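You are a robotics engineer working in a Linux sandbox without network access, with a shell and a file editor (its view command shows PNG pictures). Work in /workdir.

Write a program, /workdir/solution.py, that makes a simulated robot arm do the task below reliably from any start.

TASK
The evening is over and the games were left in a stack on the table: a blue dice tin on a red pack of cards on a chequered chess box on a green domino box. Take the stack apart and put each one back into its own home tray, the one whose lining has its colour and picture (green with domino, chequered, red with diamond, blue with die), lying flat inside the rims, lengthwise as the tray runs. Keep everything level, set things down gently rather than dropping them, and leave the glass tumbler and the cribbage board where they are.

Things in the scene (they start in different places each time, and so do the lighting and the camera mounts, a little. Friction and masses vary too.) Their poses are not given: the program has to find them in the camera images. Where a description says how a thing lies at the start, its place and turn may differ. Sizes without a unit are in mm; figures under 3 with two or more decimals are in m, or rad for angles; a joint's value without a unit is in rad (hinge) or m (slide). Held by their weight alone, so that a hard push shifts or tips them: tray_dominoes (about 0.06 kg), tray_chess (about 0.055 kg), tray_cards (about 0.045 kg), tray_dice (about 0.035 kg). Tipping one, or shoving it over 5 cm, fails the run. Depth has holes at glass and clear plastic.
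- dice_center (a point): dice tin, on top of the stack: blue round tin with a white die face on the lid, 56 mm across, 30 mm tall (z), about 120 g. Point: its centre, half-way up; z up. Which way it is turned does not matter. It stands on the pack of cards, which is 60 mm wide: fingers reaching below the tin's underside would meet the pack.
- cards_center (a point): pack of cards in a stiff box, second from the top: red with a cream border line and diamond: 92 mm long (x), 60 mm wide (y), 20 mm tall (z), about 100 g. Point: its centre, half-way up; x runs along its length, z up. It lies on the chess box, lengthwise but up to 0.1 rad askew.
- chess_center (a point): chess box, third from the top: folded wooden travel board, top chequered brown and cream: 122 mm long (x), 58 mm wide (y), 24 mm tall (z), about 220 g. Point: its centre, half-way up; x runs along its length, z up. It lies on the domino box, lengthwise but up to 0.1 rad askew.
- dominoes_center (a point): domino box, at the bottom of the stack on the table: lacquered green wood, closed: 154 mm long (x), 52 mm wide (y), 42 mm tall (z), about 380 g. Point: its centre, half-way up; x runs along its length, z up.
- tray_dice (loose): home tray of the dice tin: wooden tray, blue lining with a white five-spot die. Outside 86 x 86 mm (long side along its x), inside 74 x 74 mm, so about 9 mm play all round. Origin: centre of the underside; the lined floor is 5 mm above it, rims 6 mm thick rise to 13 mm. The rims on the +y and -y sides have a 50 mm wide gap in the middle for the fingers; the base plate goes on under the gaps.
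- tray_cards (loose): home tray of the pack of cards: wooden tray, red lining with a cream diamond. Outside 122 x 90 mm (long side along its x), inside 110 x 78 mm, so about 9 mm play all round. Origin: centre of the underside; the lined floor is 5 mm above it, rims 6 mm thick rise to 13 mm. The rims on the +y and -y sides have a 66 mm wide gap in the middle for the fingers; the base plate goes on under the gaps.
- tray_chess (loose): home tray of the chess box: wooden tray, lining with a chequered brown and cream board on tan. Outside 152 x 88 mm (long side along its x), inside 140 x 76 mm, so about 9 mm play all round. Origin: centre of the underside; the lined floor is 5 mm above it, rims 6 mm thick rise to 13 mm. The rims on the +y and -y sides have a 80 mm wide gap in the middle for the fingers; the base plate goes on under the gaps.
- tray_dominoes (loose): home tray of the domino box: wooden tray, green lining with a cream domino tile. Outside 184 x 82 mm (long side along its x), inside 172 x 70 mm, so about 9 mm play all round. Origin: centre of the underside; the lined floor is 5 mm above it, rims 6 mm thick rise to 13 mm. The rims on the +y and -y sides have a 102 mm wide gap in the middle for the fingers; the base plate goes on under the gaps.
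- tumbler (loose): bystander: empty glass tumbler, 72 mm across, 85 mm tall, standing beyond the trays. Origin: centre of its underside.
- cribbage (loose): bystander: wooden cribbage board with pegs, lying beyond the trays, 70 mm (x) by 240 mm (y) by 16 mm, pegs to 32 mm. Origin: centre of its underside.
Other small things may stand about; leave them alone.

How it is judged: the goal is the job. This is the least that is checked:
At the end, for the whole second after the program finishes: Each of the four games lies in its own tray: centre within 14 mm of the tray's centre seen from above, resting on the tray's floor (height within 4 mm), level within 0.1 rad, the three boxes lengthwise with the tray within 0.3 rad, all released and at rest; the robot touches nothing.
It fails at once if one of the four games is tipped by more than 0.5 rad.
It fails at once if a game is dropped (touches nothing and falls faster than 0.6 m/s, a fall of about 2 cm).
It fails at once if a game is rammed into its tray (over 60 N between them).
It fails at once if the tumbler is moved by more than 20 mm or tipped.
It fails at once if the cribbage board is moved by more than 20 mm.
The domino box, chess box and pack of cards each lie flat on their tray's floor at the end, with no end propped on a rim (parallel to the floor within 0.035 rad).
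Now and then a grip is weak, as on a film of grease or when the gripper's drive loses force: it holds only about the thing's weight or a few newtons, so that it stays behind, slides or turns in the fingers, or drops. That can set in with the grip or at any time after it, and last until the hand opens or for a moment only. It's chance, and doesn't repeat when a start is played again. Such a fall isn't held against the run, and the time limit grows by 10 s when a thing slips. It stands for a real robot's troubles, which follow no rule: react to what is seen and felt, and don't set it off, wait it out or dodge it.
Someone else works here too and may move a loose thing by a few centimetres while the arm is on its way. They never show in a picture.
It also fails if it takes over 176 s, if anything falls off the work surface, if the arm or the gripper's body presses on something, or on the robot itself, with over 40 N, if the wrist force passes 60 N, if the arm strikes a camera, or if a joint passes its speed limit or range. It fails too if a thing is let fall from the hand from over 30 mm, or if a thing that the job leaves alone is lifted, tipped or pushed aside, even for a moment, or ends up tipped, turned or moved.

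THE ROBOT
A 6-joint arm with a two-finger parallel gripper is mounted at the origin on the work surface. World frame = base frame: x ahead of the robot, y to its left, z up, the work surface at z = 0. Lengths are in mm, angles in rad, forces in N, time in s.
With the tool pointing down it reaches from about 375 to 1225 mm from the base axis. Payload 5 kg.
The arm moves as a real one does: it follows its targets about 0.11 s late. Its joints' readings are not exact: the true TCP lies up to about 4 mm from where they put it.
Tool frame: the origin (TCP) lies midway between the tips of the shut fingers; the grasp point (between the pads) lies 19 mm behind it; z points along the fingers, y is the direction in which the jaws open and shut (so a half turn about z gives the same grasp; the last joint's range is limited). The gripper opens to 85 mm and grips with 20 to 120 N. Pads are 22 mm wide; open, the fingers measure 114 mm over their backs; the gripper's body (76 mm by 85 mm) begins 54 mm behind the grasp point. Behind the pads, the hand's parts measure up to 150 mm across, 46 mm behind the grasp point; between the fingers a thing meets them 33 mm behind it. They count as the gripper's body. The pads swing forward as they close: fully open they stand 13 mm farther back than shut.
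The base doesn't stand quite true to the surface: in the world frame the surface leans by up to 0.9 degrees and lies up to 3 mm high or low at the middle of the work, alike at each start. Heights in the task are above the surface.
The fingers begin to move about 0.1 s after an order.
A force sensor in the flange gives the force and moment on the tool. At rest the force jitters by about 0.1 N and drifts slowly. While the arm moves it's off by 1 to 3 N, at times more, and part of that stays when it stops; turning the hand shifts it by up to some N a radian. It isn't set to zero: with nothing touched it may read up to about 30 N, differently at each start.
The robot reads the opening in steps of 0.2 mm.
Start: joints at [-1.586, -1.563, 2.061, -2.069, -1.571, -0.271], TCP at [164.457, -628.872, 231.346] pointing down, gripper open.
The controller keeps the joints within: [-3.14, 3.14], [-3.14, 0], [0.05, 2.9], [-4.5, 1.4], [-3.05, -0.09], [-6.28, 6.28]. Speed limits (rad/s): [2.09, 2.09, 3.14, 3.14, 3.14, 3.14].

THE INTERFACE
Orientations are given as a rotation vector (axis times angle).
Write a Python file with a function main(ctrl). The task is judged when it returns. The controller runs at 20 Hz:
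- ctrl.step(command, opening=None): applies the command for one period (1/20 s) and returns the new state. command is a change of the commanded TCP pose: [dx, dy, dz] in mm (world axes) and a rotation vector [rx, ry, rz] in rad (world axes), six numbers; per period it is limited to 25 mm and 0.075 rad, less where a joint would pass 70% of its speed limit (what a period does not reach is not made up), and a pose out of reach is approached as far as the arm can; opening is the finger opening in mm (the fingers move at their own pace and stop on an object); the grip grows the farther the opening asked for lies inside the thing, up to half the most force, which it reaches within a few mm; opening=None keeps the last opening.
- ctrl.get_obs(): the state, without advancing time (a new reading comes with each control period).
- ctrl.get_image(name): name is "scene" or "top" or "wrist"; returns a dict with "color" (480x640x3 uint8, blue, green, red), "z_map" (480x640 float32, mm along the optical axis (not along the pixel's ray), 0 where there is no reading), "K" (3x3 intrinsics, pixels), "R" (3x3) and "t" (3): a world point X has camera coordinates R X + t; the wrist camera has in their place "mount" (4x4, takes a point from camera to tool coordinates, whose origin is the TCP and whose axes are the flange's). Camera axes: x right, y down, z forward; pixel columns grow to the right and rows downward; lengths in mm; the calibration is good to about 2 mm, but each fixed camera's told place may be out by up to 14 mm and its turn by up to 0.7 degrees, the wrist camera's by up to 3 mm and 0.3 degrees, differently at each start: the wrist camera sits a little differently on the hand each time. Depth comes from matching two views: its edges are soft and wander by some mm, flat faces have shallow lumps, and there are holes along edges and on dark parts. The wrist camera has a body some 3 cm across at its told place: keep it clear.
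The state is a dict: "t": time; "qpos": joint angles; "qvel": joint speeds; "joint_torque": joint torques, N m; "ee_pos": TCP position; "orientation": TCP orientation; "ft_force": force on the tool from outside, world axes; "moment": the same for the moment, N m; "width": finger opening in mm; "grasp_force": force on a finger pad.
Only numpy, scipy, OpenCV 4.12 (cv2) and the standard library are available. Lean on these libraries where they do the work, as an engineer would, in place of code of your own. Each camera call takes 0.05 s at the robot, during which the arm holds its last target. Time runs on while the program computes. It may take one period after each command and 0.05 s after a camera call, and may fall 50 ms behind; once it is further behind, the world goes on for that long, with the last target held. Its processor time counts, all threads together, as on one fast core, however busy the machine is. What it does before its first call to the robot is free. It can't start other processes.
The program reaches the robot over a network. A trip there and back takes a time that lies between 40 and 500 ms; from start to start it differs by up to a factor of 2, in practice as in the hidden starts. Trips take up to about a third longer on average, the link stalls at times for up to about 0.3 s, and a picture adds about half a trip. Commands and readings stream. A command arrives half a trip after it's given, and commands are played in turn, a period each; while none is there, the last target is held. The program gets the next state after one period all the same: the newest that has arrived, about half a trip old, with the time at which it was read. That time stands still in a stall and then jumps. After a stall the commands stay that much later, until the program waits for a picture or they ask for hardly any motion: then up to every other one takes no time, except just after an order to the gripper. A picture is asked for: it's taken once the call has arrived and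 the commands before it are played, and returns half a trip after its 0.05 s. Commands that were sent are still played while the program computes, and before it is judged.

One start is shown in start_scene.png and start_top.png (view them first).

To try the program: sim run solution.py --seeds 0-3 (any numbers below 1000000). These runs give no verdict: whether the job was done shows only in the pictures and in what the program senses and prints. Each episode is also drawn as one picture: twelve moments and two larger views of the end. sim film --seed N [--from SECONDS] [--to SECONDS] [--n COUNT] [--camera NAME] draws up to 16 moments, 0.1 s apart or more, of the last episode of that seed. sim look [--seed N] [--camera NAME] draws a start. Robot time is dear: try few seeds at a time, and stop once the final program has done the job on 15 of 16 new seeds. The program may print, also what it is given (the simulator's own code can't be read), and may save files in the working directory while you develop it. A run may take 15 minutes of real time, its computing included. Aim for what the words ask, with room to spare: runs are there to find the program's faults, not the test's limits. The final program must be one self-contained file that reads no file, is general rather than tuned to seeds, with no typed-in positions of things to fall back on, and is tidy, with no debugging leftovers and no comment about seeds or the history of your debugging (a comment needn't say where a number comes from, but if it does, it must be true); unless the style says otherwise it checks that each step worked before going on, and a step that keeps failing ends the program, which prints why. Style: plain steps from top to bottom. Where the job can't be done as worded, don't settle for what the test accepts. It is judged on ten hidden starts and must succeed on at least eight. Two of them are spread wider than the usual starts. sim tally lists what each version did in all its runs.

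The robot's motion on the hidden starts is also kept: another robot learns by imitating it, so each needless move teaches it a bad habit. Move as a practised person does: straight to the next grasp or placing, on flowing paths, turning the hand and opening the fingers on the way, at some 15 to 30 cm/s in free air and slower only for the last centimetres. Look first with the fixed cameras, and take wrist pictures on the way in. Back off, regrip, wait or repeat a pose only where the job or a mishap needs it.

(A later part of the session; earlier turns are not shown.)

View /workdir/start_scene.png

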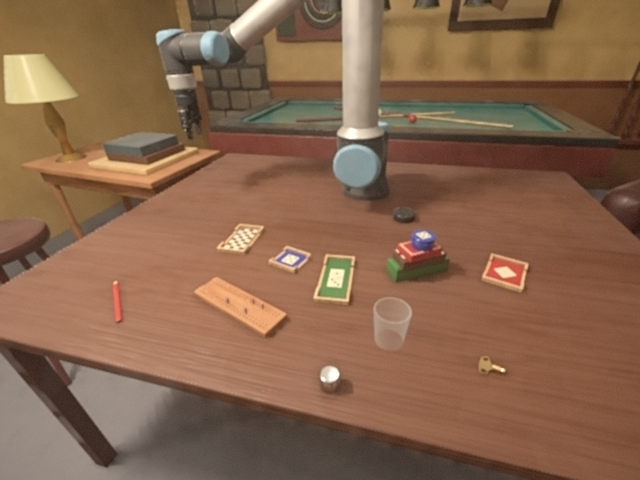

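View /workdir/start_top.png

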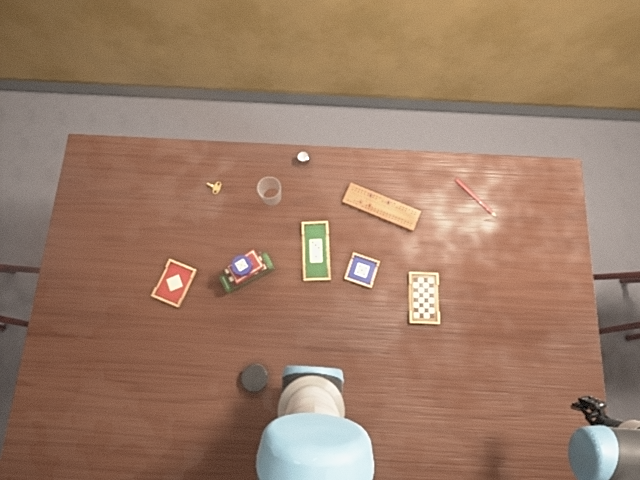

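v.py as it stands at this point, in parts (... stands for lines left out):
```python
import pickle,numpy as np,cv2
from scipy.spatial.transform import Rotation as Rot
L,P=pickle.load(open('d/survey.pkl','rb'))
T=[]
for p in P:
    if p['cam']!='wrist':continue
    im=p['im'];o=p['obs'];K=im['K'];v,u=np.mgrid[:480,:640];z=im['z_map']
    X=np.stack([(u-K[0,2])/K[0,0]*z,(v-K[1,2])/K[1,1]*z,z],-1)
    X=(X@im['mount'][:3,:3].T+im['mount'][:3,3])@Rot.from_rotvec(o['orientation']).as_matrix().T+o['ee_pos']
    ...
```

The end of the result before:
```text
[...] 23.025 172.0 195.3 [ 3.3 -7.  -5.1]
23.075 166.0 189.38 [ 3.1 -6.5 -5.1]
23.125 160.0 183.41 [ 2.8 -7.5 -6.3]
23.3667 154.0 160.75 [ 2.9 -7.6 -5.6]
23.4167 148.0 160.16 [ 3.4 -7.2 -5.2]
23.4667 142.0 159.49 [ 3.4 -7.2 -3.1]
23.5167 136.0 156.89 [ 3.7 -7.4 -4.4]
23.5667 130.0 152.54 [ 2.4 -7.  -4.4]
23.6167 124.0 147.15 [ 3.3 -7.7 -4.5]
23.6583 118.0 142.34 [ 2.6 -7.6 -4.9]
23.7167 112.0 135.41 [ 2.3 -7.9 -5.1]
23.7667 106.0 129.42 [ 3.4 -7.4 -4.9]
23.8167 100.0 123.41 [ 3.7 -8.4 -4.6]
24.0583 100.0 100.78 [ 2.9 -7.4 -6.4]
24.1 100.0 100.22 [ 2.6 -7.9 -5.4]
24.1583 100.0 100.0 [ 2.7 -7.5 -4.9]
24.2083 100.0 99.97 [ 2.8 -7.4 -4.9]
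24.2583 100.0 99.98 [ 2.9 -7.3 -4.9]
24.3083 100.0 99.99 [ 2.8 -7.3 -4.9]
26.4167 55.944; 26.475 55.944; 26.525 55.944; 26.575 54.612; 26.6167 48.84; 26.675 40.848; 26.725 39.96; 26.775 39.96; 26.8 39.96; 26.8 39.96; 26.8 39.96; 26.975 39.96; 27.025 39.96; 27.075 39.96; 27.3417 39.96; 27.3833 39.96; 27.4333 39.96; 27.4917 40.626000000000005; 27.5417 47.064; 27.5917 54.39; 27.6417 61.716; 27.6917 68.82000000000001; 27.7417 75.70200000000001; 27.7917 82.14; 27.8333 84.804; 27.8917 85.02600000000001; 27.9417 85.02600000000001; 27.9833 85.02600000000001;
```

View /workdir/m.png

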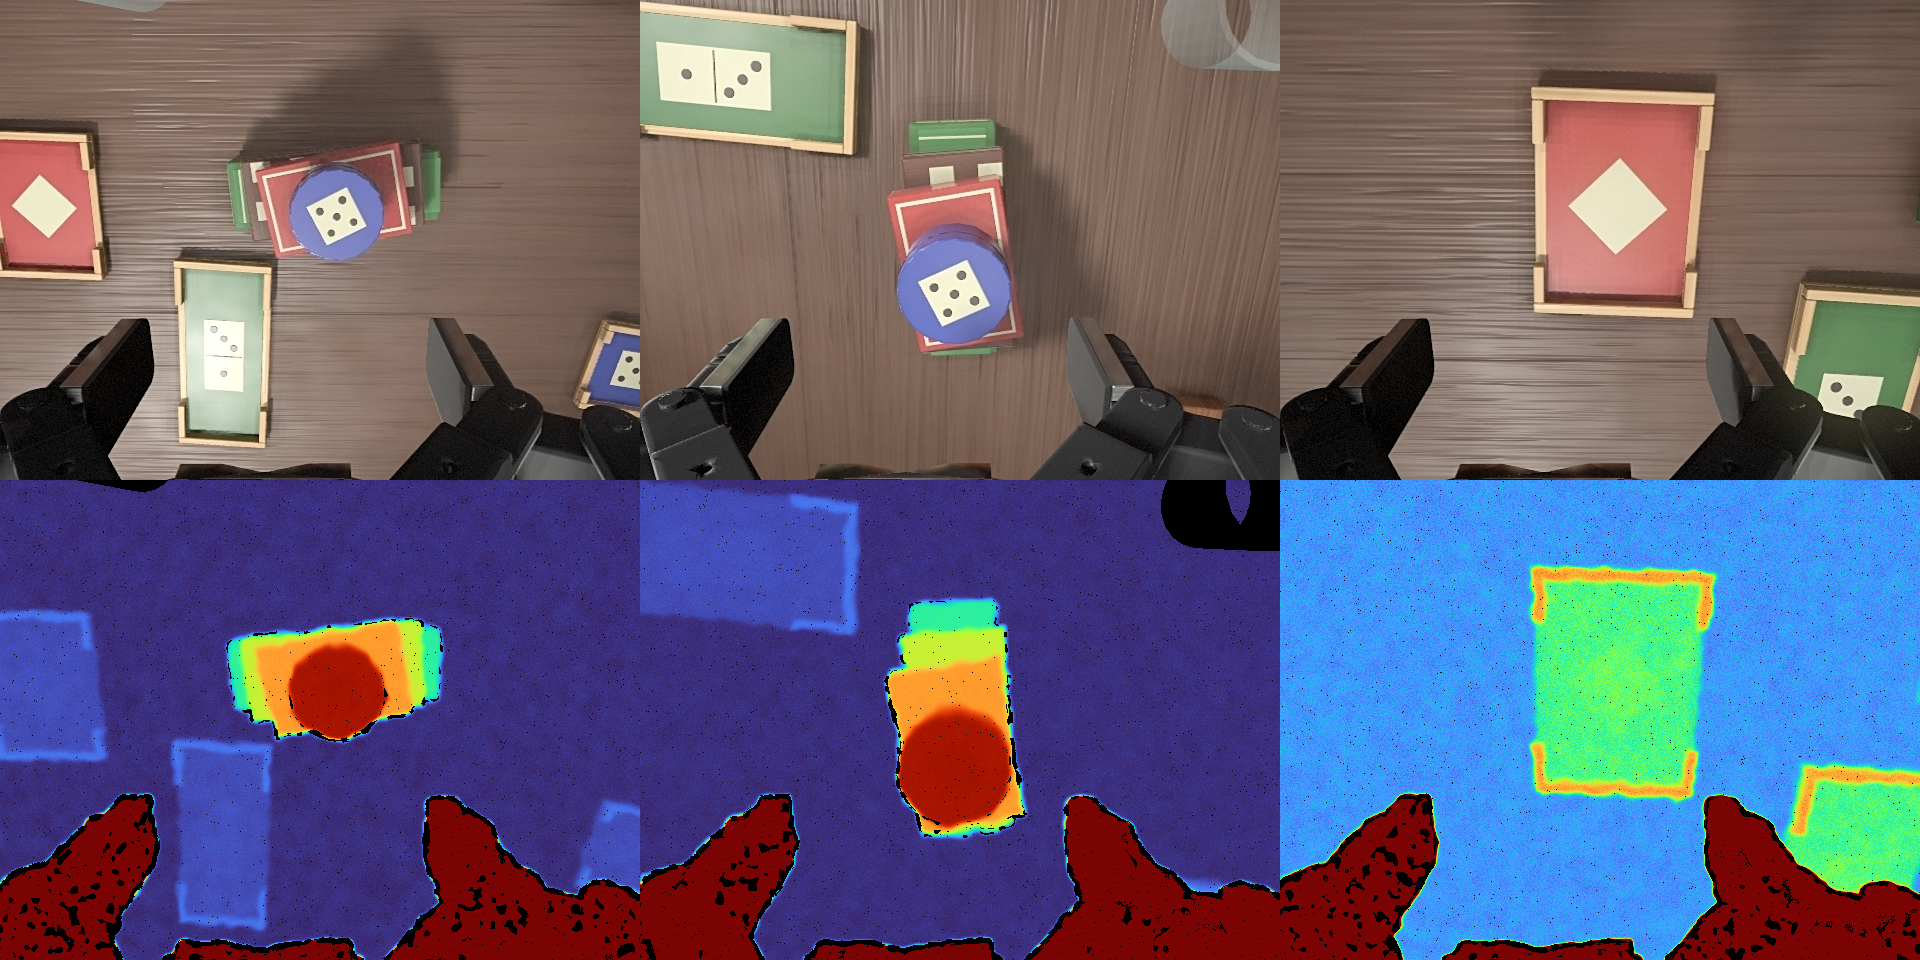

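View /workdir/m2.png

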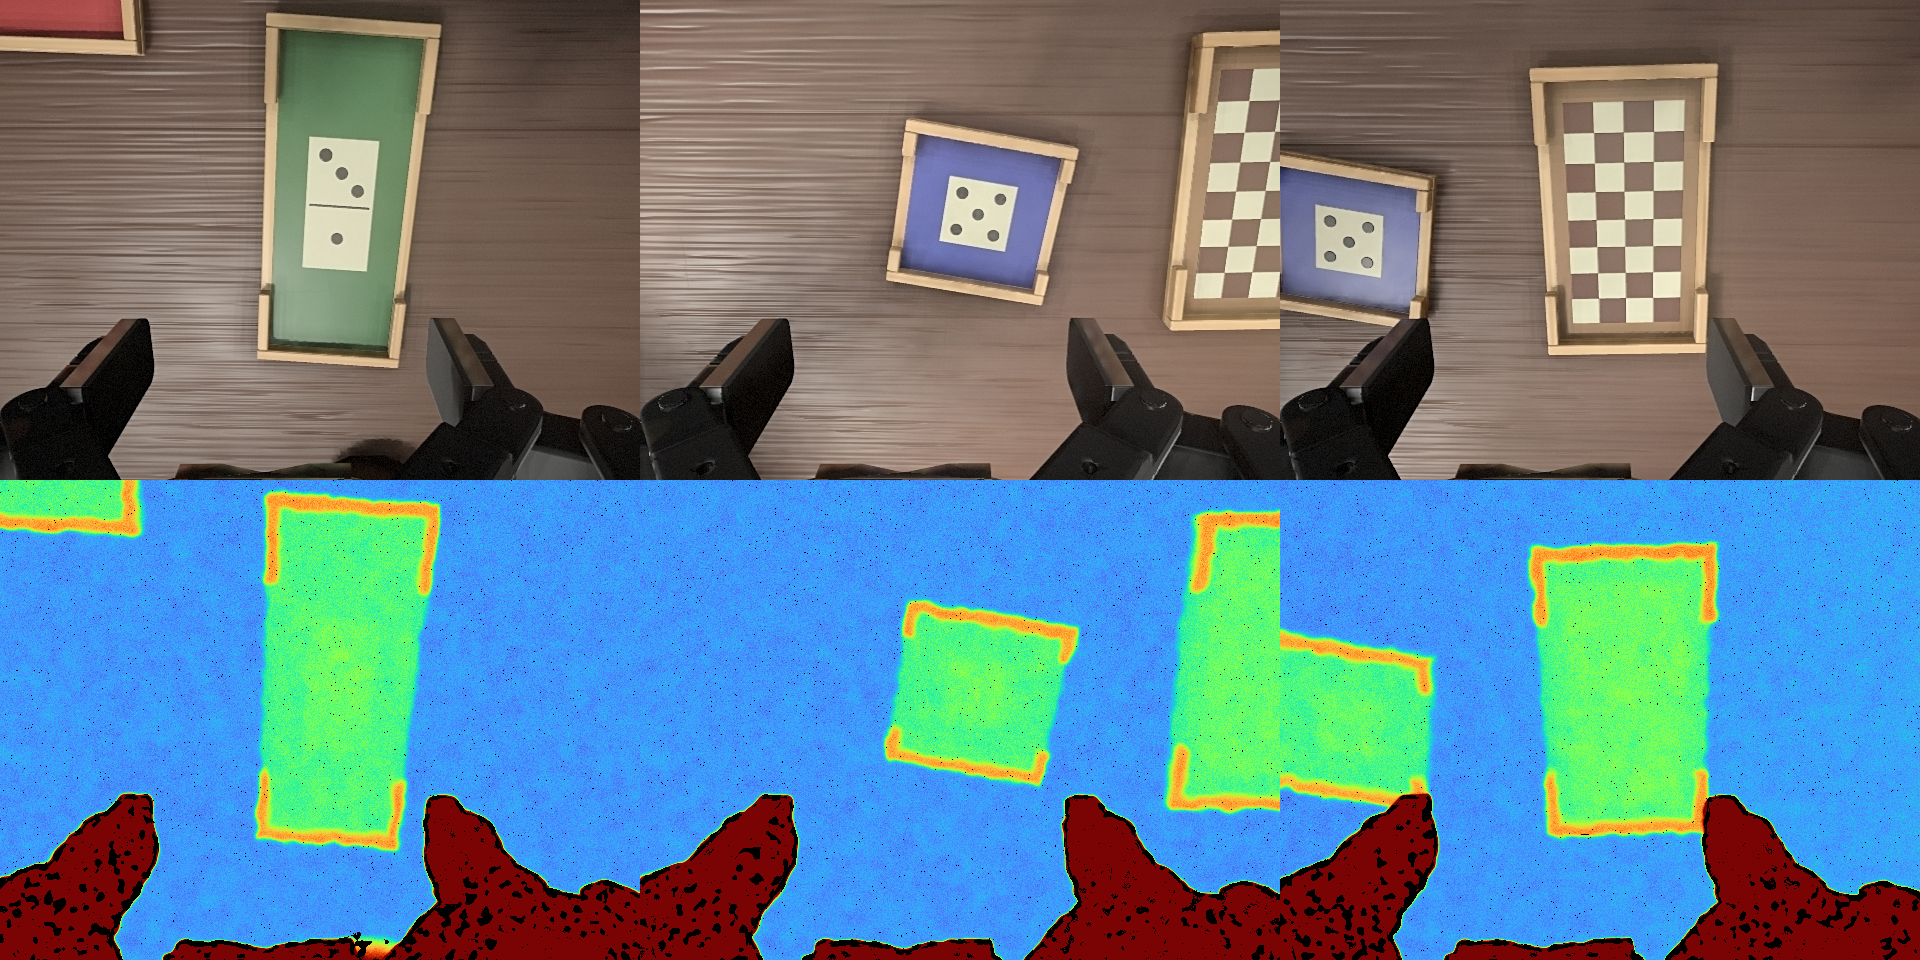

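```bash
cd /workdir; cat > solution.py <<'E'
"""Take the stack of games apart and lay each game in its home tray.

The top camera gives the rough layout. For each game the wrist camera then
measures the game on the way in, the tray and the game in the hand on the way
to the tray, and the result once the fingers have let go.

Poses are 4x4 matrices in mm. A game's frame is the centre of its top face, a
tray's the centre of its underside; both have x lengthwise and z up.
"""
from collections import deque
from dataclasses import dataclass

import cv2
import numpy as np
from scipy.spatial import ConvexHull
from scipy.spatial.transform import Rotation

PERIOD = 0.05
SPEED, TURN_SPEED = 270.0, 1.2        # free air: mm/s, rad/s
LIFT_SPEED, NEAR_SPEED = 180.0, 110.0
ENTRY_SPEED, TOUCH_SPEED = 28.0, 8.0
FLOOR, RIM, RIM_THICKNESS = 5.0, 13.0, 6.0
GLASS_HEIGHT = 85.0
CLEARANCE = 28.0                      # over anything that is passed
LOW_THINGS = 22.0                     # height assumed for anything not mapped
TOUCH_FORCE, BUMP_FORCE = 4.0, 12.0
FIRM_GRIP = 15.0
ATTEMPTS = 5


@dataclass(eq=False)
class Game:
    name: str
    length: float
    width: float
    height: float
    grip_depth: float                 # fingertips below the top face
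    tray_size: tuple
    tray_gap: float
    lining: tuple                     # blue, green, red
    round: bool = False
    pose: np.ndarray = None
    tray: np.ndarray = None


def games_from_top_to_bottom():
    return [Game("dice tin", 56, 56, 30, 17, (86, 86), 50, (170, 85, 85), round=True),
            Game("pack of cards", 92, 60, 20, 13, (122, 90), 66, (75, 70, 200)),
            Game("chess box", 122, 58, 24, 16, (152, 88), 80, (95, 135, 175)),
            Game("domino box", 154, 52, 42, 26, (184, 82), 102, (80, 145, 85))]


class Mishap(Exception):
    """A step did not work."""


# ---------------------------------------------------------------- geometry

def frame(x=0.0, y=0.0, z=0.0, yaw=0.0):
    c, s = np.cos(yaw), np.sin(yaw)
    return np.array([[c, -s, 0, x], [s, c, 0, y], [0, 0, 1, z], [0, 0, 0, 1]], float)


POINT_DOWN = np.diag([1.0, -1.0, -1.0, 1.0])
inv = np.linalg.inv


def apply(pose, points):
    return points @ pose[:3, :3].T + pose[:3, 3]


def yaw_of(pose):
    return np.arctan2(pose[1, 0], pose[0, 0])


def tilt_of(pose):
    return np.arccos(np.clip(abs(pose[2, 2]), 0, 1))


def turned_near(pose, yaw, symmetry=np.pi):
    """The equivalent pose, under the given turn symmetry, closest to `yaw`."""
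    return pose @ frame(yaw=np.round((yaw - yaw_of(pose)) / symmetry) * symmetry)


def raised(pose, height):
    return frame(z=height) @ pose


def on_plane(plane, x, y, yaw=0.0):
    """Frame lying in the plane z = a x + b y + c."""
    a, b, c = plane
    z_axis = np.array([-a, -b, 1.0])
    x_axis = np.array([np.cos(yaw), np.sin(yaw), a * np.cos(yaw) + b * np.sin(yaw)])
    axes = np.column_stack([x_axis, np.cross(z_axis, x_axis), z_axis])
    pose = frame(x, y, a * x + b * y + c)
    pose[:3, :3] = axes / np.linalg.norm(axes, axis=0)
    return pose


def above(plane, points):
    return points[..., 2] - points[..., 0] * plane[0] - points[..., 1] * plane[1] - plane[2]


def fit_plane(points, plane, tolerances):
    """Refit a plane to the points near it, within ever narrower bands."""
    points = points[::len(points) // 4000 + 1]
    for tolerance in tolerances:
        near = points[np.abs(above(plane, points)) < tolerance]
        if len(near) < 30:
            break
        plane = np.linalg.lstsq(np.c_[near[:, :2], np.ones(len(near))], near[:, 2], rcond=None)[0]
    return plane


def grid(half_x, half_y, cell):
    """x and y of the cells of a raster centred on a frame's origin."""
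    nx, ny = round(half_x / cell), round(half_y / cell)
    return np.meshgrid(np.arange(-nx, nx + 1) * cell, np.arange(-ny, ny + 1) * cell)


def box_distance(x, y, length, width):
    return np.maximum(np.abs(x) - length / 2, np.abs(y) - width / 2)


def outline_distance(game, x, y):
    """Signed distance from the game's outline, negative inside."""
    if game.round:
        return np.hypot(x, y) - game.width / 2
    return box_distance(x, y, game.length, game.width)


# -------------------------------------------------------------- perception

class View:
    """A picture with its points in the world (half resolution, NaN in holes)."""

    def __init__(self, picture, camera, table, tolerances):
        self.color, self.K, self.camera = picture["color"], picture["K"], camera
        depth = cv2.medianBlur(picture["z_map"], 3)[::2, ::2]
        depth = np.where(depth > 0, depth, np.nan)
        v, u = np.mgrid[0:480:2, 0:640:2]
        self.rays = np.dstack([u, v, np.ones_like(u)]) @ (camera[:3, :3] @ inv(self.K)).T
        self.points = self.rays * depth[..., None] + camera[:3, 3]

        sample = self.points[::3, ::3].reshape(-1, 3)
        sample = sample[(np.abs(above(table, sample)) < 35) & in_reach(sample, 150)]
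        if len(sample) < 100:
            raise Mishap("the table is not in the picture")
        level = np.percentile(above(table, sample), 30)
        self.table = fit_plane(sample, table + [0, 0, level], tolerances)
        self.height = above(self.table, self.points)

    def rectify(self, image, pose, half_x, half_y, cell):
        """Resample an image of this view on a raster in the xy plane of `pose`."""
        x, y = grid(half_x, half_y, cell)
        to_plane = np.array([[cell, 0, x[0, 0]], [0, cell, y[0, 0]], [0, 0, 1]])
        scale = image.shape[1] / self.color.shape[1]
        to_pixel = np.diag([scale, scale, 1]) @ self.K @ (inv(self.camera) @ pose)[:3, [0, 1, 3]]
        return cv2.warpPerspective(image, to_pixel @ to_plane, x.shape[::-1],
                                   flags=cv2.INTER_LINEAR | cv2.WARP_INVERSE_MAP)


def in_reach(points, margin):
    radius = np.hypot(points[..., 0], points[..., 1])
    return (points[..., 0] > 300 - margin) & (radius < 950 + margin)


def fixed_view(ctrl, name):
    picture = ctrl.get_image(name)
    to_camera = np.eye(4)
    to_camera[:3, :3], to_camera[:3, 3] = picture["R"], picture["t"]
    return View(picture, inv(to_camera), np.zeros(3), (20, 12, 8, 8))


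def best_match(score_map, guess, turns, cell):
    """Pose and score of the highest peak of `score_map` over turns of `guess`."""
    best_score, best_pose = -np.inf, guess
    for turn in turns:
        pose = guess @ frame(yaw=turn)
        scores = score_map(pose)
        _, score, _, (column, row) = cv2.minMaxLoc(scores)
        if score > best_score:
            x, y = (np.array([column, row]) - np.array(scores.shape[::-1]) // 2) * cell
            best_score, best_pose = score, pose @ frame(x, y)
    return best_pose, best_score


def tray_picture(game, cell):
    """What the empty tray looks like from above, with a strip of table around it."""
    cream, brown, wood, table = (205, 230, 235), (70, 75, 105), (150, 200, 235), (90, 105, 150)
    x, y = grid(game.tray_size[0] / 2 + 5, game.tray_size[1] / 2 + 5, 1.0)
    edge = box_distance(x, y, *game.tray_size)
    image = np.full(x.shape + (3,), table, np.float32)
    image[edge < 0] = wood
    image[edge < -RIM_THICKNESS] = game.lining
    if game.name == "dice tin":
        image[box_distance(x, y, 36, 36) < 0] = cream
    elif game.name == "pack of cards":
        image[np.abs(x) + np.abs(y) < 25] = cream
    elif game.name == "domino box":
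        image[box_distance(x, y, 70, 35) < 0] = cream
    else:
        board = box_distance(x, y, 120, 60) < 0
        image[board] = cream
        image[board & ((x // 15 + y // 15) % 2 == 0)] = brown
    size = grid(game.tray_size[0] / 2 + 5, game.tray_size[1] / 2 + 5, cell)[0].shape[::-1]
    to_cells = np.array([[1 / cell, 0, x[0, 0] / cell + size[0] // 2],
                         [0, 1 / cell, y[0, 0] / cell + size[1] // 2]])
    return cv2.warpAffine(cv2.GaussianBlur(image, None, 0.6 * cell), to_cells, size,
                          borderMode=cv2.BORDER_REPLICATE)


def spot_trays(view, games):
    """Rough pose and match score of each game's tray, by its looks in a fixed camera."""
    color = view.color.astype(np.float32)
    soft = cv2.GaussianBlur(color, None, 0.9)
    contrast = np.abs(soft - cv2.GaussianBlur(color, None, 3)).sum(axis=2)[::2, ::2]
    busy = cv2.GaussianBlur(contrast, None, 5)
    tall = cv2.dilate((view.height > 40).astype(np.uint8), np.ones((5, 5))) > 0
    level = cv2.blur(np.nan_to_num(view.height, nan=-100), (3, 3)) > -15
    peaks = (busy == cv2.dilate(busy, np.ones((11, 11)))) & ~tall & level & in_reach(view.points, 0)
    places = view.points[peaks][np.argsort(-busy[peaks])][:12]

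    def match(template, image, guess, reach, turns, cell):
        half_y, half_x = np.array(template.shape[:2]) // 2 * cell + reach
        return best_match(lambda pose: cv2.matchTemplate(
            view.rectify(image, pose, half_x, half_y, cell), template, cv2.TM_CCOEFF_NORMED),
            guess, turns, cell)

    found = []
    for game in games:
        coarse, fine = tray_picture(game, 6.0), tray_picture(game, 3.0)
        turns = np.arange(0, np.pi / 2 if game.round else np.pi, np.pi / 14)
        rough = [match(coarse, soft, raised(on_plane(view.table, x, y), FLOOR), 48, turns, 6.0)
                 for x, y, _ in places]
        rough.sort(key=lambda result: -result[1])
        refined = [match(fine, color, pose, 9, np.arange(-3, 4) * 0.04, 3.0) for pose, _ in rough[:3]]
        pose, score = max(refined, key=lambda result: result[1], default=(frame(), 0.0))
        found.append((frame(pose[0, 3], pose[1, 3], 0, yaw_of(pose)), score))
    return found


def regions(mask, least_pixels):
    count, labels, stats, _ = cv2.connectedComponentsWithStats(mask.astype(np.uint8), connectivity=4)
    return [labels == i for i in range(1, count) if stats[i, cv2.CC_STAT_AREA] >= least_pixels]


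def spot_tall_things(view, games):
    """Set the games' rough poses from the stack; return points (x, y, height) of other tall things."""
    stack_height = sum(game.height for game in games)
    things = np.dstack([view.points[..., :2], view.height])
    blobs = [things[region] for region in regions((view.height > 28) & in_reach(view.points, 30), 8)]
    misfit = [abs(np.percentile(blob[:, 2], 95) - stack_height) if len(blob) > 60 else np.inf
              for blob in blobs]
    if min(misfit, default=np.inf) > 20:
        raise Mishap("the stack is not in the picture")
    stack = blobs.pop(int(np.argmin(misfit)))
    x, y = np.median(stack[stack[:, 2] > stack_height - 15, :2], axis=0)
    long_axis = np.linalg.eigh(np.cov(stack[:, :2].T))[1][:, 1]
    top = stack_height
    for game in games:
        game.pose = frame(x, y, top, np.arctan2(long_axis[1], long_axis[0]))
        top -= game.height

    # Glass gives no depth: follow the rays of wide holes to half its height.
    eye = view.camera[:3, 3]
    steps = (GLASS_HEIGHT / 2 - above(view.table, eye)) / view.rays[..., 2]
    glass = eye + view.rays * steps[..., None]
    glass[..., 2] = GLASS_HEIGHT
    holes = cv2.morphologyEx(np.isnan(view.height).astype(np.uint8), cv2.MORPH_OPEN, np.ones((4, 4))) > 0
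    holes &= in_reach(glass, 30) & (np.hypot(glass[..., 0] - x, glass[..., 1] - y) > 70)
    return np.vstack([glass[holes]] + [blob[blob[:, 2] < stack_height] for blob in blobs])


def evidence(height, low, high):
    """+1 where a surface lies in the height band, -1 where the view passes below it, else 0."""
    return ((height >= low) & (height < high)).astype(np.float32) - (height < low)


def match_shape(view, layers, half_x, half_y, guess, reach, turns):
    """Fit flat layers (height over `guess`, evidence image, template function) to a wrist view.

    Returns the pose, how well the seen part agrees (up to 1) and the share that was seen.
    """
    def rasters(pose, margin, cell):
        return cv2.merge([view.rectify(image, pose @ frame(z=z), half_x + margin, half_y + margin, cell)
                          for z, image, _ in layers])

    half_x, half_y, reach = (3 * np.ceil(v / 3) for v in (half_x, half_y, reach))
    pose = guess
    for cell, margin, angles in ((3.0, reach, turns), (1.0, 4, np.arange(-4, 5) * 0.012)):
        x, y = grid(half_x, half_y, cell)
        template = cv2.merge([shape(x, y).astype(np.float32) for _, _, shape in layers])
        pose, score = best_match(
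            lambda p: cv2.matchTemplate(rasters(p, margin, cell), template, cv2.TM_CCORR),
            pose, angles if len(turns) > 1 else turns, cell)
    seen = np.abs(rasters(pose, 0, 1.0) * template).sum()
    return pose, score / max(seen, 1.0), seen / np.abs(template).sum()


def edge_template(distance, band=7.0):
    """+1 just inside an outline, -1 just outside it, a small weight farther inside."""
    return np.select([distance > band, distance < -band], [0.0, 0.15], -np.clip(distance, -1, 1))


def locate_tray(view, game, reach):
    """Pose of the game's tray within `reach` of its last known place, or None."""
    length, width = game.tray_size

    def plate(x, y):
        return edge_template(box_distance(x, y, length, width))

    def rims(x, y):
        ring = np.abs(box_distance(x, y, length, width) + RIM_THICKNESS / 2) - RIM_THICKNESS / 2
        distance = np.maximum(ring, game.tray_gap / 2 - np.abs(x))
        return np.where(distance > 0, 1.0, 2.5) * edge_template(distance, 5.0)

    halfway = (FLOOR + RIM) / 2
    layers = [(FLOOR, evidence(view.height, FLOOR / 2, halfway), plate),
              (RIM, evidence(view.height, halfway, RIM + 4), rims)]
    turns = np.arange(-6, 7) * 0.07
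    if game.round:
        turns = np.r_[turns, turns + np.pi / 2]
    guess = on_plane(view.table, *game.tray[:2, 3], yaw_of(game.tray))
    pose, agreement, seen = match_shape(view, layers, length / 2 + 7, width / 2 + 7, guess, reach, turns)
    print("   tray", np.round([agreement, seen], 2), np.round((inv(game.tray) @ pose)[:3, 3], 1), round(yaw_of(inv(game.tray) @ pose), 3))  #DEV
    return pose if agreement > 0.7 and seen > 0.25 else None


def fit_game(view, game, top_points, guess):
    """Fit the game's top face in the plane of `top_points`; returns as match_shape does."""
    plane = fit_plane(top_points, np.array([0, 0, np.median(top_points[:, 2])]), (30, 6, 3, 1.5))
    layers = [(0.0, evidence(above(plane, view.points), -5, 5),
               lambda x, y: edge_template(outline_distance(game, x, y)))]
    turns = [0.0] if game.round else np.arange(-3, 4) * 0.07
    return match_shape(view, layers, game.length / 2 + 7, game.width / 2 + 7,
                       on_plane(plane, *guess[:2, 3], yaw_of(guess)), 30, turns)


def search_game(view, game, least_seen=0.7):
    """Pose of the game among the raised flat faces of a wrist view, or None."""
    height = np.nan_to_num(view.height, nan=-100).astype(np.float32)
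    flat = cv2.morphologyEx(height, cv2.MORPH_GRADIENT, np.ones((3, 3))) < 3
    beyond_hand = view.points[..., 2] < view.camera[2, 3] - 150
    best, best_agreement = None, 0.8
    for region in regions(flat & beyond_hand & (height > game.height - 6), 200):
        points = view.points[region]
        (x, y), (a, b), degrees = cv2.minAreaRect(points[:, :2].astype(np.float32))
        if not (0.6 < max(a, b) / game.length < 1.2 and 0.6 < min(a, b) / game.width < 1.3):
            continue
        guess = frame(x, y, 0, np.radians(degrees + (90 if b > a else 0)))
        pose, agreement, seen = fit_game(view, game, points, guess)
        print("   search", np.round([agreement, seen, a, b, tilt_of(pose), above(view.table, pose[:3, 3])], 3), np.round(pose[:3, 3] - game.pose[:3, 3], 1))  #DEV
        if agreement > best_agreement and seen > least_seen:
            best, best_agreement = pose, agreement
    return best


def track_game(view, game, guess):
    """Pose of the game close to `guess` (in or just out of the fingers), or None."""
    local = apply(inv(guess), view.points)
    on_top = (outline_distance(game, local[..., 0], local[..., 1]) < -7) & (np.abs(local[..., 2] + 8) < 20)
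    if on_top.sum() < 200:
        return None
    pose, agreement, seen = fit_game(view, game, view.points[on_top], guess)
    d = inv(guess) @ pose  #DEV
    print("   track", np.round([agreement, seen], 2), np.round(d[:3, 3], 1), Rotation.from_matrix(d[:3, :3]).as_rotvec().round(3))  #DEV
    return pose if agreement > 0.7 and seen > 0.25 else None


# ------------------------------------------------------------------ motion

class Arm:
    """Plays smooth paths and keeps track of the commanded pose."""

    def __init__(self, ctrl):
        self.ctrl = ctrl
        self.state = ctrl.get_obs()
        self.pose = self.measured_pose()
        self.trail = deque([self.pose] * 5, maxlen=5)
        self.opening = None

    def measured_pose(self):
        pose = frame(*self.state["ee_pos"])
        pose[:3, :3] = Rotation.from_rotvec(self.state["orientation"]).as_matrix()
        return pose

    def step(self, pose):
        turn = Rotation.from_matrix(pose[:3, :3] @ self.pose[:3, :3].T).as_rotvec()
        self.state = self.ctrl.step(np.r_[pose[:3, 3] - self.pose[:3, 3], turn], self.opening)
        self.pose = pose
        self.trail.append(pose)

    def wait_for(self, condition, seconds):
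        for _ in range(round(seconds / PERIOD)):
            if condition():
                return True
            self.step(self.pose)
        return condition()

    def follow(self, legs, stop=lambda: False, blend=0.45):
        """Run through legs of (pose, speed) with rounded corners; True if `stop` ended it."""
        start = Rotation.from_matrix(self.pose[:3, :3])
        knots, times = [np.r_[self.pose[:3, 3], 0, 0, 0]], [0.0]
        for pose, speed in legs:
            knot = np.r_[pose[:3, 3], (Rotation.from_matrix(pose[:3, :3]) * start.inv()).as_rotvec()]
            change = knot - knots[-1]
            times.append(times[-1] + max(np.linalg.norm(change[:3]) / speed,
                                         np.linalg.norm(change[3:]) / TURN_SPEED, 1e-6))
            knots.append(knot)
        window = np.hanning(round(blend / PERIOD) + 1)[1:-1]
        ticks = np.arange(2 - len(window), np.ceil(times[-1] / PERIOD) + len(window)) * PERIOD
        path = [np.convolve(np.interp(ticks, times, axis), window / window.sum(), "valid")
                for axis in np.transpose(knots)]
        for point in np.transpose(path):
            pose = frame(*point[:3])
            pose[:3, :3] = (Rotation.from_rotvec(point[3:]) * start).as_matrix()
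            self.step(pose)
            if stop():
                return True
        return False

    def brake(self):
        velocity = self.trail[-1][:3, 3] - self.trail[-2][:3, 3]
        for share in (0.75, 0.5, 0.25, 0.0):
            self.step(frame(*velocity * share) @ self.pose)

    def look(self, table):
        """A wrist view, and the hand's pose in it, which lags behind the commands."""
        picture = self.ctrl.get_image("wrist")
        self.state = self.ctrl.get_obs()
        hand = frame(*np.mean([pose[:3, 3] for pose in self.trail], axis=0))
        hand[:3, :3] = Rotation.from_matrix([pose[:3, :3] for pose in self.trail]).mean().as_matrix()
        self.trail.extend([self.pose] * 5)
        return View(picture, hand @ picture["mount"], table, (4, 3, 2, 1.5, 1.5)), hand


# ---------------------------------------------------------------- the task

class Job:
    def __init__(self, ctrl):
        self.ctrl = ctrl
        self.arm = Arm(ctrl)
        self.games = games_from_top_to_bottom()
        self.table = np.zeros(3)
        self.bystanders = np.empty((0, 3))

    def survey(self):
        """Find the stack, the tall bystanders and the trays with the fixed cameras."""
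        view = fixed_view(self.ctrl, "top")
        self.bystanders = spot_tall_things(view, self.games)
        trays = spot_trays(view, self.games)
        if min(score for _, score in trays) < 0.7:
            second = spot_trays(fixed_view(self.ctrl, "scene"), self.games)
            trays = [max(pair, key=lambda result: result[1]) for pair in zip(trays, second)]
        for game, (pose, score) in zip(self.games, trays):
            if score < 0.5:
                raise Mishap(f"the tray of the {game.name} is not in the pictures")
            game.tray = turned_near(pose, 0.0, np.pi / 2 if game.round else np.pi)

    def look(self):
        view, hand = self.arm.look(self.table)
        self.table = view.table
        return view, hand

    def obstacles(self, held):
        """Points on top of everything that stands tall, the held game apart."""
        points = [self.bystanders - np.outer(above(self.table, self.bystanders * [1, 1, 0]), [0, 0, 1])]
        for game in self.games:
            if game is not held:
                x, y = grid(game.length / 2, game.width / 2, 10.0)
                points.append(apply(game.pose, np.c_[x.ravel(), y.ravel(), np.zeros(x.size)]))
        return np.vstack(points)

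    def route(self, goal, held=None, lift=0.0, speed=SPEED):
        """Legs up by `lift`, then along a taut line over the obstacles to `goal` or above it."""
        start = self.arm.pose
        half_length = held.length / 2 if held else 15.0
        hang = held.height - held.grip_depth if held else 0.0
        obstacles = self.obstacles(held)
        turn = Rotation.from_matrix(goal[:3, :3] @ start[:3, :3].T).as_rotvec()

        def along(share, z):
            pose = frame(*(start[:2, 3] + share * (goal[:2, 3] - start[:2, 3])), z)
            pose[:3, :3] = Rotation.from_rotvec(share * turn).as_matrix() @ start[:3, :3]
            return pose

        profile = []
        for share in np.linspace(0, 1, 31):
            pose = along(share, 0.0)
            local = apply(inv(pose), obstacles)
            under = (np.abs(local[:, 0]) < half_length + 25) & (np.abs(local[:, 1]) < 75)
            ground = LOW_THINGS - above(self.table, pose[:3, 3]) if 0 < share < 1 else -np.inf
            least = obstacles[under, 2].max(initial=-np.inf if held and share == 1 else ground)
            line = (1 - share) * (start[2, 3] + lift) + share * goal[2, 3]
            profile.append((share, max(least + CLEARANCE + hang, line)))
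        corners = ConvexHull(profile + [(0, -1000), (1, -1000)]).vertices
        return [(along(*profile[i]), speed if i else LIFT_SPEED) for i in sorted(corners[corners < 31])]

    def hand_on(self, game, pose, depth):
        """Hand pose that puts the fingertips `depth` below the top of a game at `pose`."""
        pads_back = 13.0 * (game.width / 85.0) ** 3
        return pose @ frame(z=-depth - pads_back) @ POINT_DOWN

    def facing(self, game, pose):
        """The game's pose turned so that the hand turns least on the way there and on to the tray."""
        if game.round:
            return pose @ frame(yaw=yaw_of(game.tray) - yaw_of(pose))
        return turned_near(pose, (yaw_of(self.arm.pose) + yaw_of(game.tray)) / 2)

    def approach(self, game, lift):
        """Move over the game and measure it; widen the view if it isn't there."""
        self.arm.opening = min(game.width + 24.0, 85.0) if lift == 0 else self.arm.opening
        for height in (55.0, 150.0, 260.0):
            pose = self.facing(game, game.pose)
            level = on_plane(self.table, *pose[:2, 3], yaw_of(pose))
            level[2, 3] = pose[2, 3]
            clear = self.arm.pose[2, 3] + min(lift, 25.0)

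            def open_when_clear():
                if self.arm.pose[2, 3] >= clear:
                    self.arm.opening = min(game.width + 24.0, 85.0)

            self.arm.follow(self.route(raised(level, height) @ POINT_DOWN, lift=lift), open_when_clear)
            view, _ = self.look()
            found = search_game(view, game)
            if found is not None:
                self.follow_stack(game, found)
                return view
            lift = 0.0
        raise Mishap("it can't be seen lying flat anywhere near")

    def follow_stack(self, game, found):
        """Store the game's measured pose; the games still under it lie where it does."""
        if abs(above(self.table, found[:3, 3]) - sum(g.height for g in self.games[self.games.index(game):])) < 5:
            top = found[2, 3] - game.height
            for lower in self.games[self.games.index(game) + 1:]:
                lower.pose = frame(*found[:2, 3], top, yaw_of(lower.pose if game.round else found))
                top -= lower.height
        game.pose = found

    def choose_grasp(self, game, view):
        """Game pose and grip depth with room for the fingers beside it."""
        pose = self.facing(game, game.pose)
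        level = on_plane(self.table, *pose[:2, 3], yaw_of(pose))
        if np.linalg.norm(pose[:3, 2] - level[:3, 2]) < 0.04:
            pose[:3, :3] = level[:3, :3]
        options = []
        for turn in (0.0, 0.8, -0.8, 1.57) if game.round else (0.0,):
            turned = pose @ frame(yaw=turn)
            x, y, z = apply(inv(turned), view.points).reshape(-1, 3).T
            beside = (np.abs(x) < 15) & (np.abs(np.abs(y) - game.width / 2 - 17) < 11) & (z < 35)
            room = -np.percentile(z[beside], 97) - 4 if beside.sum() > 20 else np.inf
            options.append((turned, min(game.grip_depth, room)))
        pose, depth = max(options, key=lambda option: option[1])
        if depth < 7:
            raise Mishap("there is no room for the fingers beside it")
        return pose, depth

    def pick(self, game, lift):
        """Grasp the game; returns its pose in the hand's frame."""
        arm = self.arm
        view = self.approach(game, lift)
        game.pose, depth = self.choose_grasp(game, view)
        grasp = self.hand_on(game, game.pose, depth)
        print("   depth", depth)  #DEV
        rest = arm.state["ft_force"]
        legs = [(grasp @ frame(z=-depth - 22), SPEED * 0.7), (grasp @ frame(z=-8), NEAR_SPEED), (grasp, 60.0)]
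        if arm.follow(legs, lambda: np.linalg.norm(arm.state["ft_force"] - rest) > BUMP_FORCE, 0.35):
            raise Mishap("the fingers bumped into something")
        arm.opening = game.width - 12.0
        if not arm.wait_for(lambda: arm.state["grasp_force"] > FIRM_GRIP, 1.2):
            raise Mishap("the fingers got no firm grip")
        if abs(arm.state["width"] - game.width) > 6:
            raise Mishap("the fingers closed on something of another width")
        return inv(grasp) @ game.pose

    def lost(self, game):
        return self.arm.state["width"] < game.width - 7

    def note_fall(self, game, in_hand):
        """Expect the game under the place where it left the fingers."""
        pose = self.arm.measured_pose() @ in_hand
        self.arm.brake()
        game.pose = raised(pose, -game.grip_depth)
        raise Mishap("it slipped out of the fingers")

    def carry(self, game, in_hand, lift):
        """Bring the game beside its tray, where the camera sees both; returns its pose in the hand."""
        arm = self.arm
        for offset in (85.0, 125.0):
            tray = on_plane(self.table, *game.tray[:2, 3], yaw_of(game.tray))
            side = np.sign((inv(tray) @ arm.pose)[1, 3]) or 1.0
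            lookout = tray @ frame(y=side * offset, z=offset - 30 + game.height) @ inv(in_hand)
            if arm.follow(self.route(lookout, game, lift), lambda: self.lost(game)):
                self.note_fall(game, in_hand)
            view, hand = self.look()
            if self.lost(game):
                self.note_fall(game, in_hand)
            held, tray = track_game(view, game, hand @ in_hand), locate_tray(view, game, 66)
            if tray is not None:
                game.tray = turned_near(tray, yaw_of(game.tray), np.pi / 2 if game.round else np.pi)
                if held is not None:
                    return inv(hand) @ held
            lift = 0.0
        raise Mishap("its tray or its place in the hand can't be made out")

    def lower(self, game, in_hand):
        """Lower the game until the tray's floor bears it; False if it meets something higher up."""
        arm = self.arm
        goal = game.tray @ frame(z=FLOOR + game.height) @ inv(in_hand)
        forces = deque([arm.state["ft_force"][2]] * 12, maxlen=12)

        def touched():
            forces.append(arm.state["ft_force"][2])
            low = arm.state["ee_pos"][2] - goal[2, 3] < 4
            return forces[-1] - np.median(forces) > (TOUCH_FORCE if low else 2 * TOUCH_FORCE)

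        def stop():
            return touched() or self.lost(game)

        legs = self.route(raised(goal, 32), game, speed=SPEED * 0.8)
        legs += [(raised(goal, 13), NEAR_SPEED), (raised(goal, 2), ENTRY_SPEED), (raised(goal, -3), TOUCH_SPEED)]
        stopped = arm.follow(legs, stop, 0.35) or arm.wait_for(stop, 0.4)
        if self.lost(game):
            self.note_fall(game, in_hand)
        contact = arm.measured_pose()
        print("   contact", stopped, round(contact[2, 3] - goal[2, 3], 1), round(arm.pose[2, 3] - goal[2, 3], 1))  #DEV
        arm.step(raised(arm.pose, np.clip(contact[2, 3] - arm.pose[2, 3], 0, 10)))
        return contact[2, 3] - goal[2, 3] < 4

    def release(self, game, in_hand):
        """Let go and check that the game lies flat in its tray."""
        arm = self.arm
        game.pose = arm.pose @ in_hand
        arm.opening = game.width + 16.0
        if not arm.wait_for(lambda: arm.state["width"] > game.width + 4, 1.5):
            raise Mishap("the fingers don't open")
        view, _ = self.look()
        pose = track_game(view, game, game.pose)
        if pose is None:
            raise Mishap("it isn't where it was set down")
        game.pose = pose
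        offset = inv(game.tray @ frame(z=FLOOR + game.height)) @ pose
        print("   placed", offset[:3, 3].round(1), round(tilt_of(offset), 3), round(yaw_of(offset), 3))  #DEV
        if np.abs(offset[:2, 3]).max() > 9 or abs(offset[2, 3]) > 3 or tilt_of(offset) > 0.04:
            raise Mishap("it doesn't lie flat inside the rims")

    def put_away(self, game, lift):
        in_hand = self.pick(game, lift)
        for _ in range(3):
            in_hand = self.carry(game, in_hand, 30.0)
            if self.lower(game, in_hand):
                break
            print(f"{game.name}: met something above the tray's floor, looking again")
        self.release(game, in_hand)

    def run(self):
        self.survey()
        lift = 0.0
        for game in self.games:
            for _ in range(ATTEMPTS):
                try:
                    self.put_away(game, lift)
                    break
                except Mishap as mishap:
                    print(f"{game.name}: {mishap}")
                    self.arm.opening = game.width + 20.0
                    self.arm.wait_for(lambda: self.arm.state["width"] > game.width + 4, 1.0)
                finally:
                    lift = 45.0
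            else:
                raise Mishap(f"the {game.name} could not be put away")
            print(f"{game.name}: in its tray at {self.arm.state['t']:.1f} s")
        self.arm.follow([(raised(self.arm.pose, 90), LIFT_SPEED)])


def main(ctrl):
    cv2.setNumThreads(1)
    try:
        Job(ctrl).run()
    except Mishap as mishap:
        print(f"Stopped: {mishap}")
E
cat > t1.py <<'E'
import os;os.environ['OMP_NUM_THREADS']='1';os.environ['OPENBLAS_NUM_THREADS']='1'
import pickle,time,glob,numpy as np,cv2,solution as S
cv2.setNumThreads(1)
class C:
    def __init__(s,D):s.D=D
    def get_image(s,n):return s.D[n]
for f in sorted(glob.glob('d/start*')):
    D=pickle.load(open(f,'rb'));G=S.games_from_top_to_bottom()
    t=time.process_time();v=S.fixed_view(C(D),'top');b=S.spot_tall_things(v,G);t1=time.process_time();a=S.spot_trays(v,G);t2=time.process_time()
    s=S.spot_trays(S.fixed_view(C(D),'scene'),G)
    print(f[-6:-4],'%.2f %.2f'%(t1-t,t2-t1),G[0].pose[:2,3].round(),round(S.yaw_of(G[0].pose),2),len(b),b[b[:,2]>60].min(0).round(),b[b[:,2]>60].max(0).round(),[(round(x[1],2),round(y[1],2),round(np.linalg.norm(x[0][:2,3]-y[0][:2,3]))) for x,y in zip(a,s)])
L,P=pickle.load(open('d/survey.pkl','rb'))
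v=S.fixed_view(C({'top':P[0]['im']}),'top');S.spot_tall_things(v,G)
for g,(p,s) in zip(G,S.spot_trays(v,G)):g.tray=p
for p in P:
    k={'stack0':0,'stack1':0,'dice':0,'cards':1,'chess':2,'dom':3}.get(p['tag'])
    if k is None or p['cam']!='wrist':continue
    h=S.frame(*p['obs']['ee_pos']);h[:3,:3]=S.Rotation.from_rotvec(p['obs']['orientation']).as_matrix()
    t=time.process_time();v=S.View(p['im'],h@p['im']['mount'],np.zeros(3),(4,3,2,1.5,1.5));t1=time.process_time()
    r=S.search_game(v,G[k]) if 'stack' in p['tag'] else S.locate_tray(v,G[k],66)
    print(p['tag'],v.table.round(4),t1-t,time.process_time()-t1)
E
python3 t1.py
```

```text
00 0.02 0.44 [ 474. -210.] 1.4 132 [ 273. -838.   75.] [941. 108. 112.] [(0.8, 0.7, 21), (0.72, 0.66, 27), (0.75, 0.58, 18), (0.79, 0.77, 23)]
01 0.01 0.42 [571. 100.] 1.66 73 [310. 224.  85.] [762. 928.  85.] [(0.77, 0.56, 22), (0.81, 0.43, 440), (0.84, 0.48, 27), (0.8, 0.5, 398)]
02 0.01 0.43 [500. 332.] -2.43 83 [767.  84.  85.] [943. 274.  85.] [(0.85, 0.7, 27), (0.83, 0.73, 27), (0.75, 0.65, 20), (0.87, 0.74, 24)]
03 0.01 0.41 [451. 227.] 2.1 83 [ 330. -852.   85.] [920. 206.  85.] [(0.77, 0.68, 12), (0.84, 0.77, 13), (0.86, 0.59, 15), (0.83, 0.82, 13)]
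04 0.01 0.42 [451. 366.] 1.94 105 [459. 147.  85.] [855. 827.  85.] [(0.81, 0.61, 4), (0.8, 0.56, 10), (0.84, 0.57, 7), (0.82, 0.64, 4)]
05 0.01 0.41 [ 562. -420.] 2.72 103 [743. 122.  85.] [832. 186.  85.] [(0.79, 0.68, 10), (0.81, 0.73, 12), (0.8, 0.57, 6), (0.51, 0.79, 590)]
06 0.01 0.41 [ 509. -334.] 3.03 172 [ 271. -854.   85.] [942. 852.  85.] [(0.81, 0.55, 5), (0.82, 0.45, 401), (0.79, 0.41, 11), (0.83, 0.72, 6)]
07 0.01 0.42 [574. -95.] 2.09 92 [712.  64.  85.] [799. 127.  85.] [(0.79, 0.74, 17), (0.8, 0.73, 29), (0.76, 0.2, 273), (0.84, 0.85, 22)]
08 0.01 0.41 [ 490. -350.] 1.74 85 [728. 125.  85.] [937. 293.  85.] [(0.78, 0.69, 6), (0.78, 0.7, 5), (0.79, 0.19, 190), (0.79, 0.72, 9)]
09 0.01 0.43 [514.  69.] 1.49 83 [ 497. -837.   85.] [826.  82.  85.] [(0.77, 0.62, 29), (0.78, 0.69, 33), (0.74, 0.46, 26), (0.73, 0.63, 32)]
10 0.01 0.43 [453. 281.] 2.94 132 [ 309. -840.   85.] [939. 110.  85.] [(0.77, 0.59, 6), (0.8, 0.66, 9), (0.79, 0.52, 7), (0.84, 0.83, 7)]
11 0.01 0.43 [504. 301.] 2.81 81 [ 721. -234.   85.] [922. 180.  85.] [(0.82, 0.62, 11), (0.85, 0.57, 14), (0.81, 0.31, 12), (0.85, 0.78, 9)]
12 0.01 0.43 [436. 128.] 2.84 99 [772.  93.  85.] [939. 336.  85.] [(0.54, 0.59, 4), (0.81, 0.7, 13), (0.81, 0.62, 8), (0.85, 0.71, 7)]
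13 0.01 0.43 [ 616. -302.] 2.41 96 [273. -26.  78.] [937. 835.  85.] [(0.84, 0.73, 29), (0.81, 0.52, 192), (0.87, 0.51, 22), (0.49, 0.79, 654)]
14 0.01 0.44 [494.  99.] 1.41 91 [ 739. -335.   85.] [931. 151.  85.] [(0.82, 0.73, 10), (0.82, 0.71, 14), (0.75, 0.69, 13), (0.79, 0.76, 18)]
15 0.01 0.43 [576. -32.] 1.91 121 [509.  46.  85.] [940. 828.  85.] [(0.8, 0.7, 14), (0.58, 0.75, 17), (0.78, 0.66, 8), (0.5, 0.7, 822)]
16 0.01 0.43 [598.  64.] 1.05 137 [ 313. -857.   85.] [929. 378.  85.] [(0.84, 0.68, 19), (0.82, 0.7, 19), (0.8, 0.41, 28), (0.67, 0.71, 19)]
17 0.01 0.42 [560.  87.] 2.27 70 [746. 106.  85.] [786. 162.  85.] [(0.83, 0.64, 20), (0.78, 0.67, 14), (0.85, 0.58, 21), (0.87, 0.78, 21)]
18 0.01 0.42 [ 523. -219.] 1.19 92 [519. 110.  85.] [801. 820.  85.] [(0.79, 0.54, 12), (0.79, 0.6, 10), (0.75, 0.4, 3), (0.82, 0.72, 14)]
19 0.01 0.42 [ 553. -398.] 2.93 145 [ 328. -827.   85.] [942. 830.  85.] [(0.86, 0.68, 34), (0.84, 0.71, 34), (0.79, 0.42, 27), (0.89, 0.82, 33)]
   search [5.5100e-01 5.2800e-01 5.4557e+01 3.7612e+01 1.2000e-02 8.6218e+01] [ 19.5 -35.3 -23.5]
   search [9.15000e-01 9.33000e-01 4.72120e+01 4.81390e+01 1.40000e-02 1.15946e+02] [ 10.7 -15.7   5.9]
stack0 [-6.0000e-04 -1.3800e-02  7.5104e+00] 0.00518819299999862 0.007341589999999343
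   search [9.45000e-01 9.35000e-01 4.85000e+01 5.26610e+01 2.20000e-02 1.15896e+02] [  8.2 -17.7   5.6]
stack1 [ 3.000e-04 -1.670e-02  6.952e+00] 0.004056969000000521 0.004842294999999552
   tray [0.89 0.84] [ 14.  -19.    2.5] 0.0
cards [ 4.0000e-04 -1.2800e-02  6.4594e+00] 0.0039432179999998596 0.03389315999999809
   tray [0.89 0.85] [ 13.  -17.    4.2] 0.012
dom [-4.0000e-04 -1.3600e-02  6.8336e+00] 0.004686857999999461 0.03744906200000031
   tray [0.89 0.85] [-15.8 -11.9   8.7] 1.549
dice [-3.2000e-03 -1.4900e-02  7.1757e+00] 0.005878971000001343 0.040105666999998846
   tray [0.91 0.81] [ 10.  -18.   10.6] -0.012
chess [-3.9000e-03 -1.4700e-02  7.2275e+00] 0.004835692000000336 0.03458210099999803
```

```bash
cd /workdir; python3 - <<'E'
s=open('solution.py').read()
a=s.index('def spot_trays');b=s.index('def regions')
s=s[:a]+'''def hue_and_brightness(image):
    """Colour channels that favour hue, which outlasts glare and shadow."""
    mix = np.array([[0.3, 0.3, 0.3], [0.0, -2.0, 2.0], [-1.5, 1.0, 0.5]])
    return cv2.transform(image.astype(np.float32), mix)


def spot_trays(view, games):
    """Rough pose and match score of each game's tray, by its looks in a fixed camera."""
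    sharp = hue_and_brightness(view.color)
    soft = cv2.GaussianBlur(sharp, None, 0.8)

    # Candidates are the most patterned places that are level with the table.
    middle = raised(on_plane(view.table, 600, 0), FLOOR)
    flat = view.rectify(soft, middle, 360, 780, 6.0)
    height = view.rectify(np.nan_to_num(view.height).astype(np.float32), middle, 360, 780, 6.0)
    level = cv2.erode((np.abs(height - 5) < 25).astype(np.float32), np.ones((3, 3)))
    pattern = np.abs(flat - cv2.GaussianBlur(flat, None, 2)).sum(axis=2) * level
    pattern = cv2.GaussianBlur(pattern, None, 5)
    peaks = pattern == cv2.dilate(pattern, np.ones((11, 11)))
    places = np.dstack(grid(360, 780, 6.0))[peaks][np.argsort(-pattern[peaks])][:12]

    def match(template, image, guess, reach, turns, cell):
        half_y, half_x = np.array(template.shape[:2]) // 2 * cell + reach
        return best_match(lambda pose: cv2.matchTemplate(
            view.rectify(image, pose, half_x, half_y, cell), template, cv2.TM_CCOEFF_NORMED),
            guess, turns, cell)

    found = []
    for game in games:
        coarse, fine = (hue_and_brightness(tray_picture(game, cell)) for cell in (6.0, 3.0))
        turns = np.arange(0, np.pi / 2 if game.round else np.pi, np.pi / 14)
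        rough = [match(coarse, soft, middle @ frame(x, y), 60, turns, 6.0) for x, y in places]
        rough.sort(key=lambda result: -result[1])
        pose, score = max((match(fine, sharp, pose, 9, np.arange(-3, 4) * 0.04, 3.0)
                           for pose, _ in rough[:3]), key=lambda result: result[1])
        found.append((frame(pose[0, 3], pose[1, 3], 0, yaw_of(pose)), score))
    return found


'''+s[b:]
open('solution.py','w').write(s)
E
python3 t1.py | head -20 | sed 's/\] .*\] \[(/ [(/'
```

```text
00 0.01 0.46 [ 474. -210. [(0.83, 0.74, 18), (0.75, 0.76, 21), (0.77, 0.66, 18), (0.83, 0.84, 24)]
01 0.01 0.46 [571. 100. [(0.8, 0.59, 25), (0.83, 0.66, 28), (0.81, 0.35, 505), (0.81, 0.78, 25)]
02 0.01 0.47 [500. 332. [(0.86, 0.74, 26), (0.87, 0.82, 25), (0.81, 0.71, 23), (0.83, 0.72, 26)]
03 0.01 0.45 [451. 227. [(0.8, 0.75, 12), (0.87, 0.82, 14), (0.85, 0.66, 16), (0.82, 0.83, 13)]
04 0.01 0.46 [451. 366. [(0.84, 0.65, 6), (0.83, 0.74, 6), (0.84, 0.53, 7), (0.83, 0.71, 7)]
05 0.01 0.45 [ 562. -420. [(0.82, 0.72, 8), (0.87, 0.82, 9), (0.78, 0.68, 7), (0.58, 0.84, 14)]
06 0.01 0.52 [ 509. -334. [(0.81, 0.64, 7), (0.85, 0.62, 6), (0.8, 0.53, 13), (0.81, 0.8, 3)]
07 0.01 0.52 [574. -95. [(0.84, 0.8, 21), (0.84, 0.81, 23), (0.78, 0.35, 348), (0.85, 0.86, 25)]
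08 0.01 0.48 [ 490. -350. [(0.8, 0.77, 6), (0.8, 0.8, 7), (0.78, 0.35, 163), (0.82, 0.77, 7)]
09 0.01 0.53 [514.  69. [(0.83, 0.67, 31), (0.84, 0.74, 27), (0.75, 0.63, 28), (0.8, 0.78, 35)]
10 0.01 0.48 [453. 281. [(0.81, 0.7, 7), (0.83, 0.73, 11), (0.78, 0.64, 9), (0.81, 0.85, 7)]
11 0.01 0.48 [504. 301. [(0.82, 0.7, 9), (0.87, 0.69, 11), (0.76, 0.31, 644), (0.83, 0.8, 10)]
12 0.01 0.47 [436. 128. [(0.72, 0.28, 312), (0.87, 0.83, 9), (0.83, 0.67, 9), (0.86, 0.75, 4)]
13 0.01 0.47 [ 616. -302. [(0.87, 0.77, 28), (0.84, 0.82, 29), (0.85, 0.35, 574), (0.6, 0.84, 28)]
14 0.01 0.46 [494.  99. [(0.84, 0.78, 13), (0.88, 0.81, 13), (0.77, 0.74, 13), (0.82, 0.79, 18)]
15 0.01 0.47 [576. -32. [(0.84, 0.75, 10), (0.63, 0.83, 16), (0.81, 0.32, 197), (0.7, 0.73, 18)]
16 0.01 0.47 [598.  64. [(0.85, 0.74, 22), (0.86, 0.81, 23), (0.84, 0.34, 169), (0.77, 0.79, 21)]
17 0.01 0.45 [560.  87. [(0.86, 0.68, 22), (0.84, 0.79, 18), (0.83, 0.67, 23), (0.85, 0.8, 24)]
18 0.01 0.45 [ 523. -219. [(0.82, 0.65, 12), (0.85, 0.76, 9), (0.75, 0.5, 4), (0.84, 0.74, 13)]
19 0.01 0.46 [ 553. -398. [(0.86, 0.76, 32), (0.87, 0.8, 29), (0.85, 0.34, 141), (0.87, 0.85, 35)]
```

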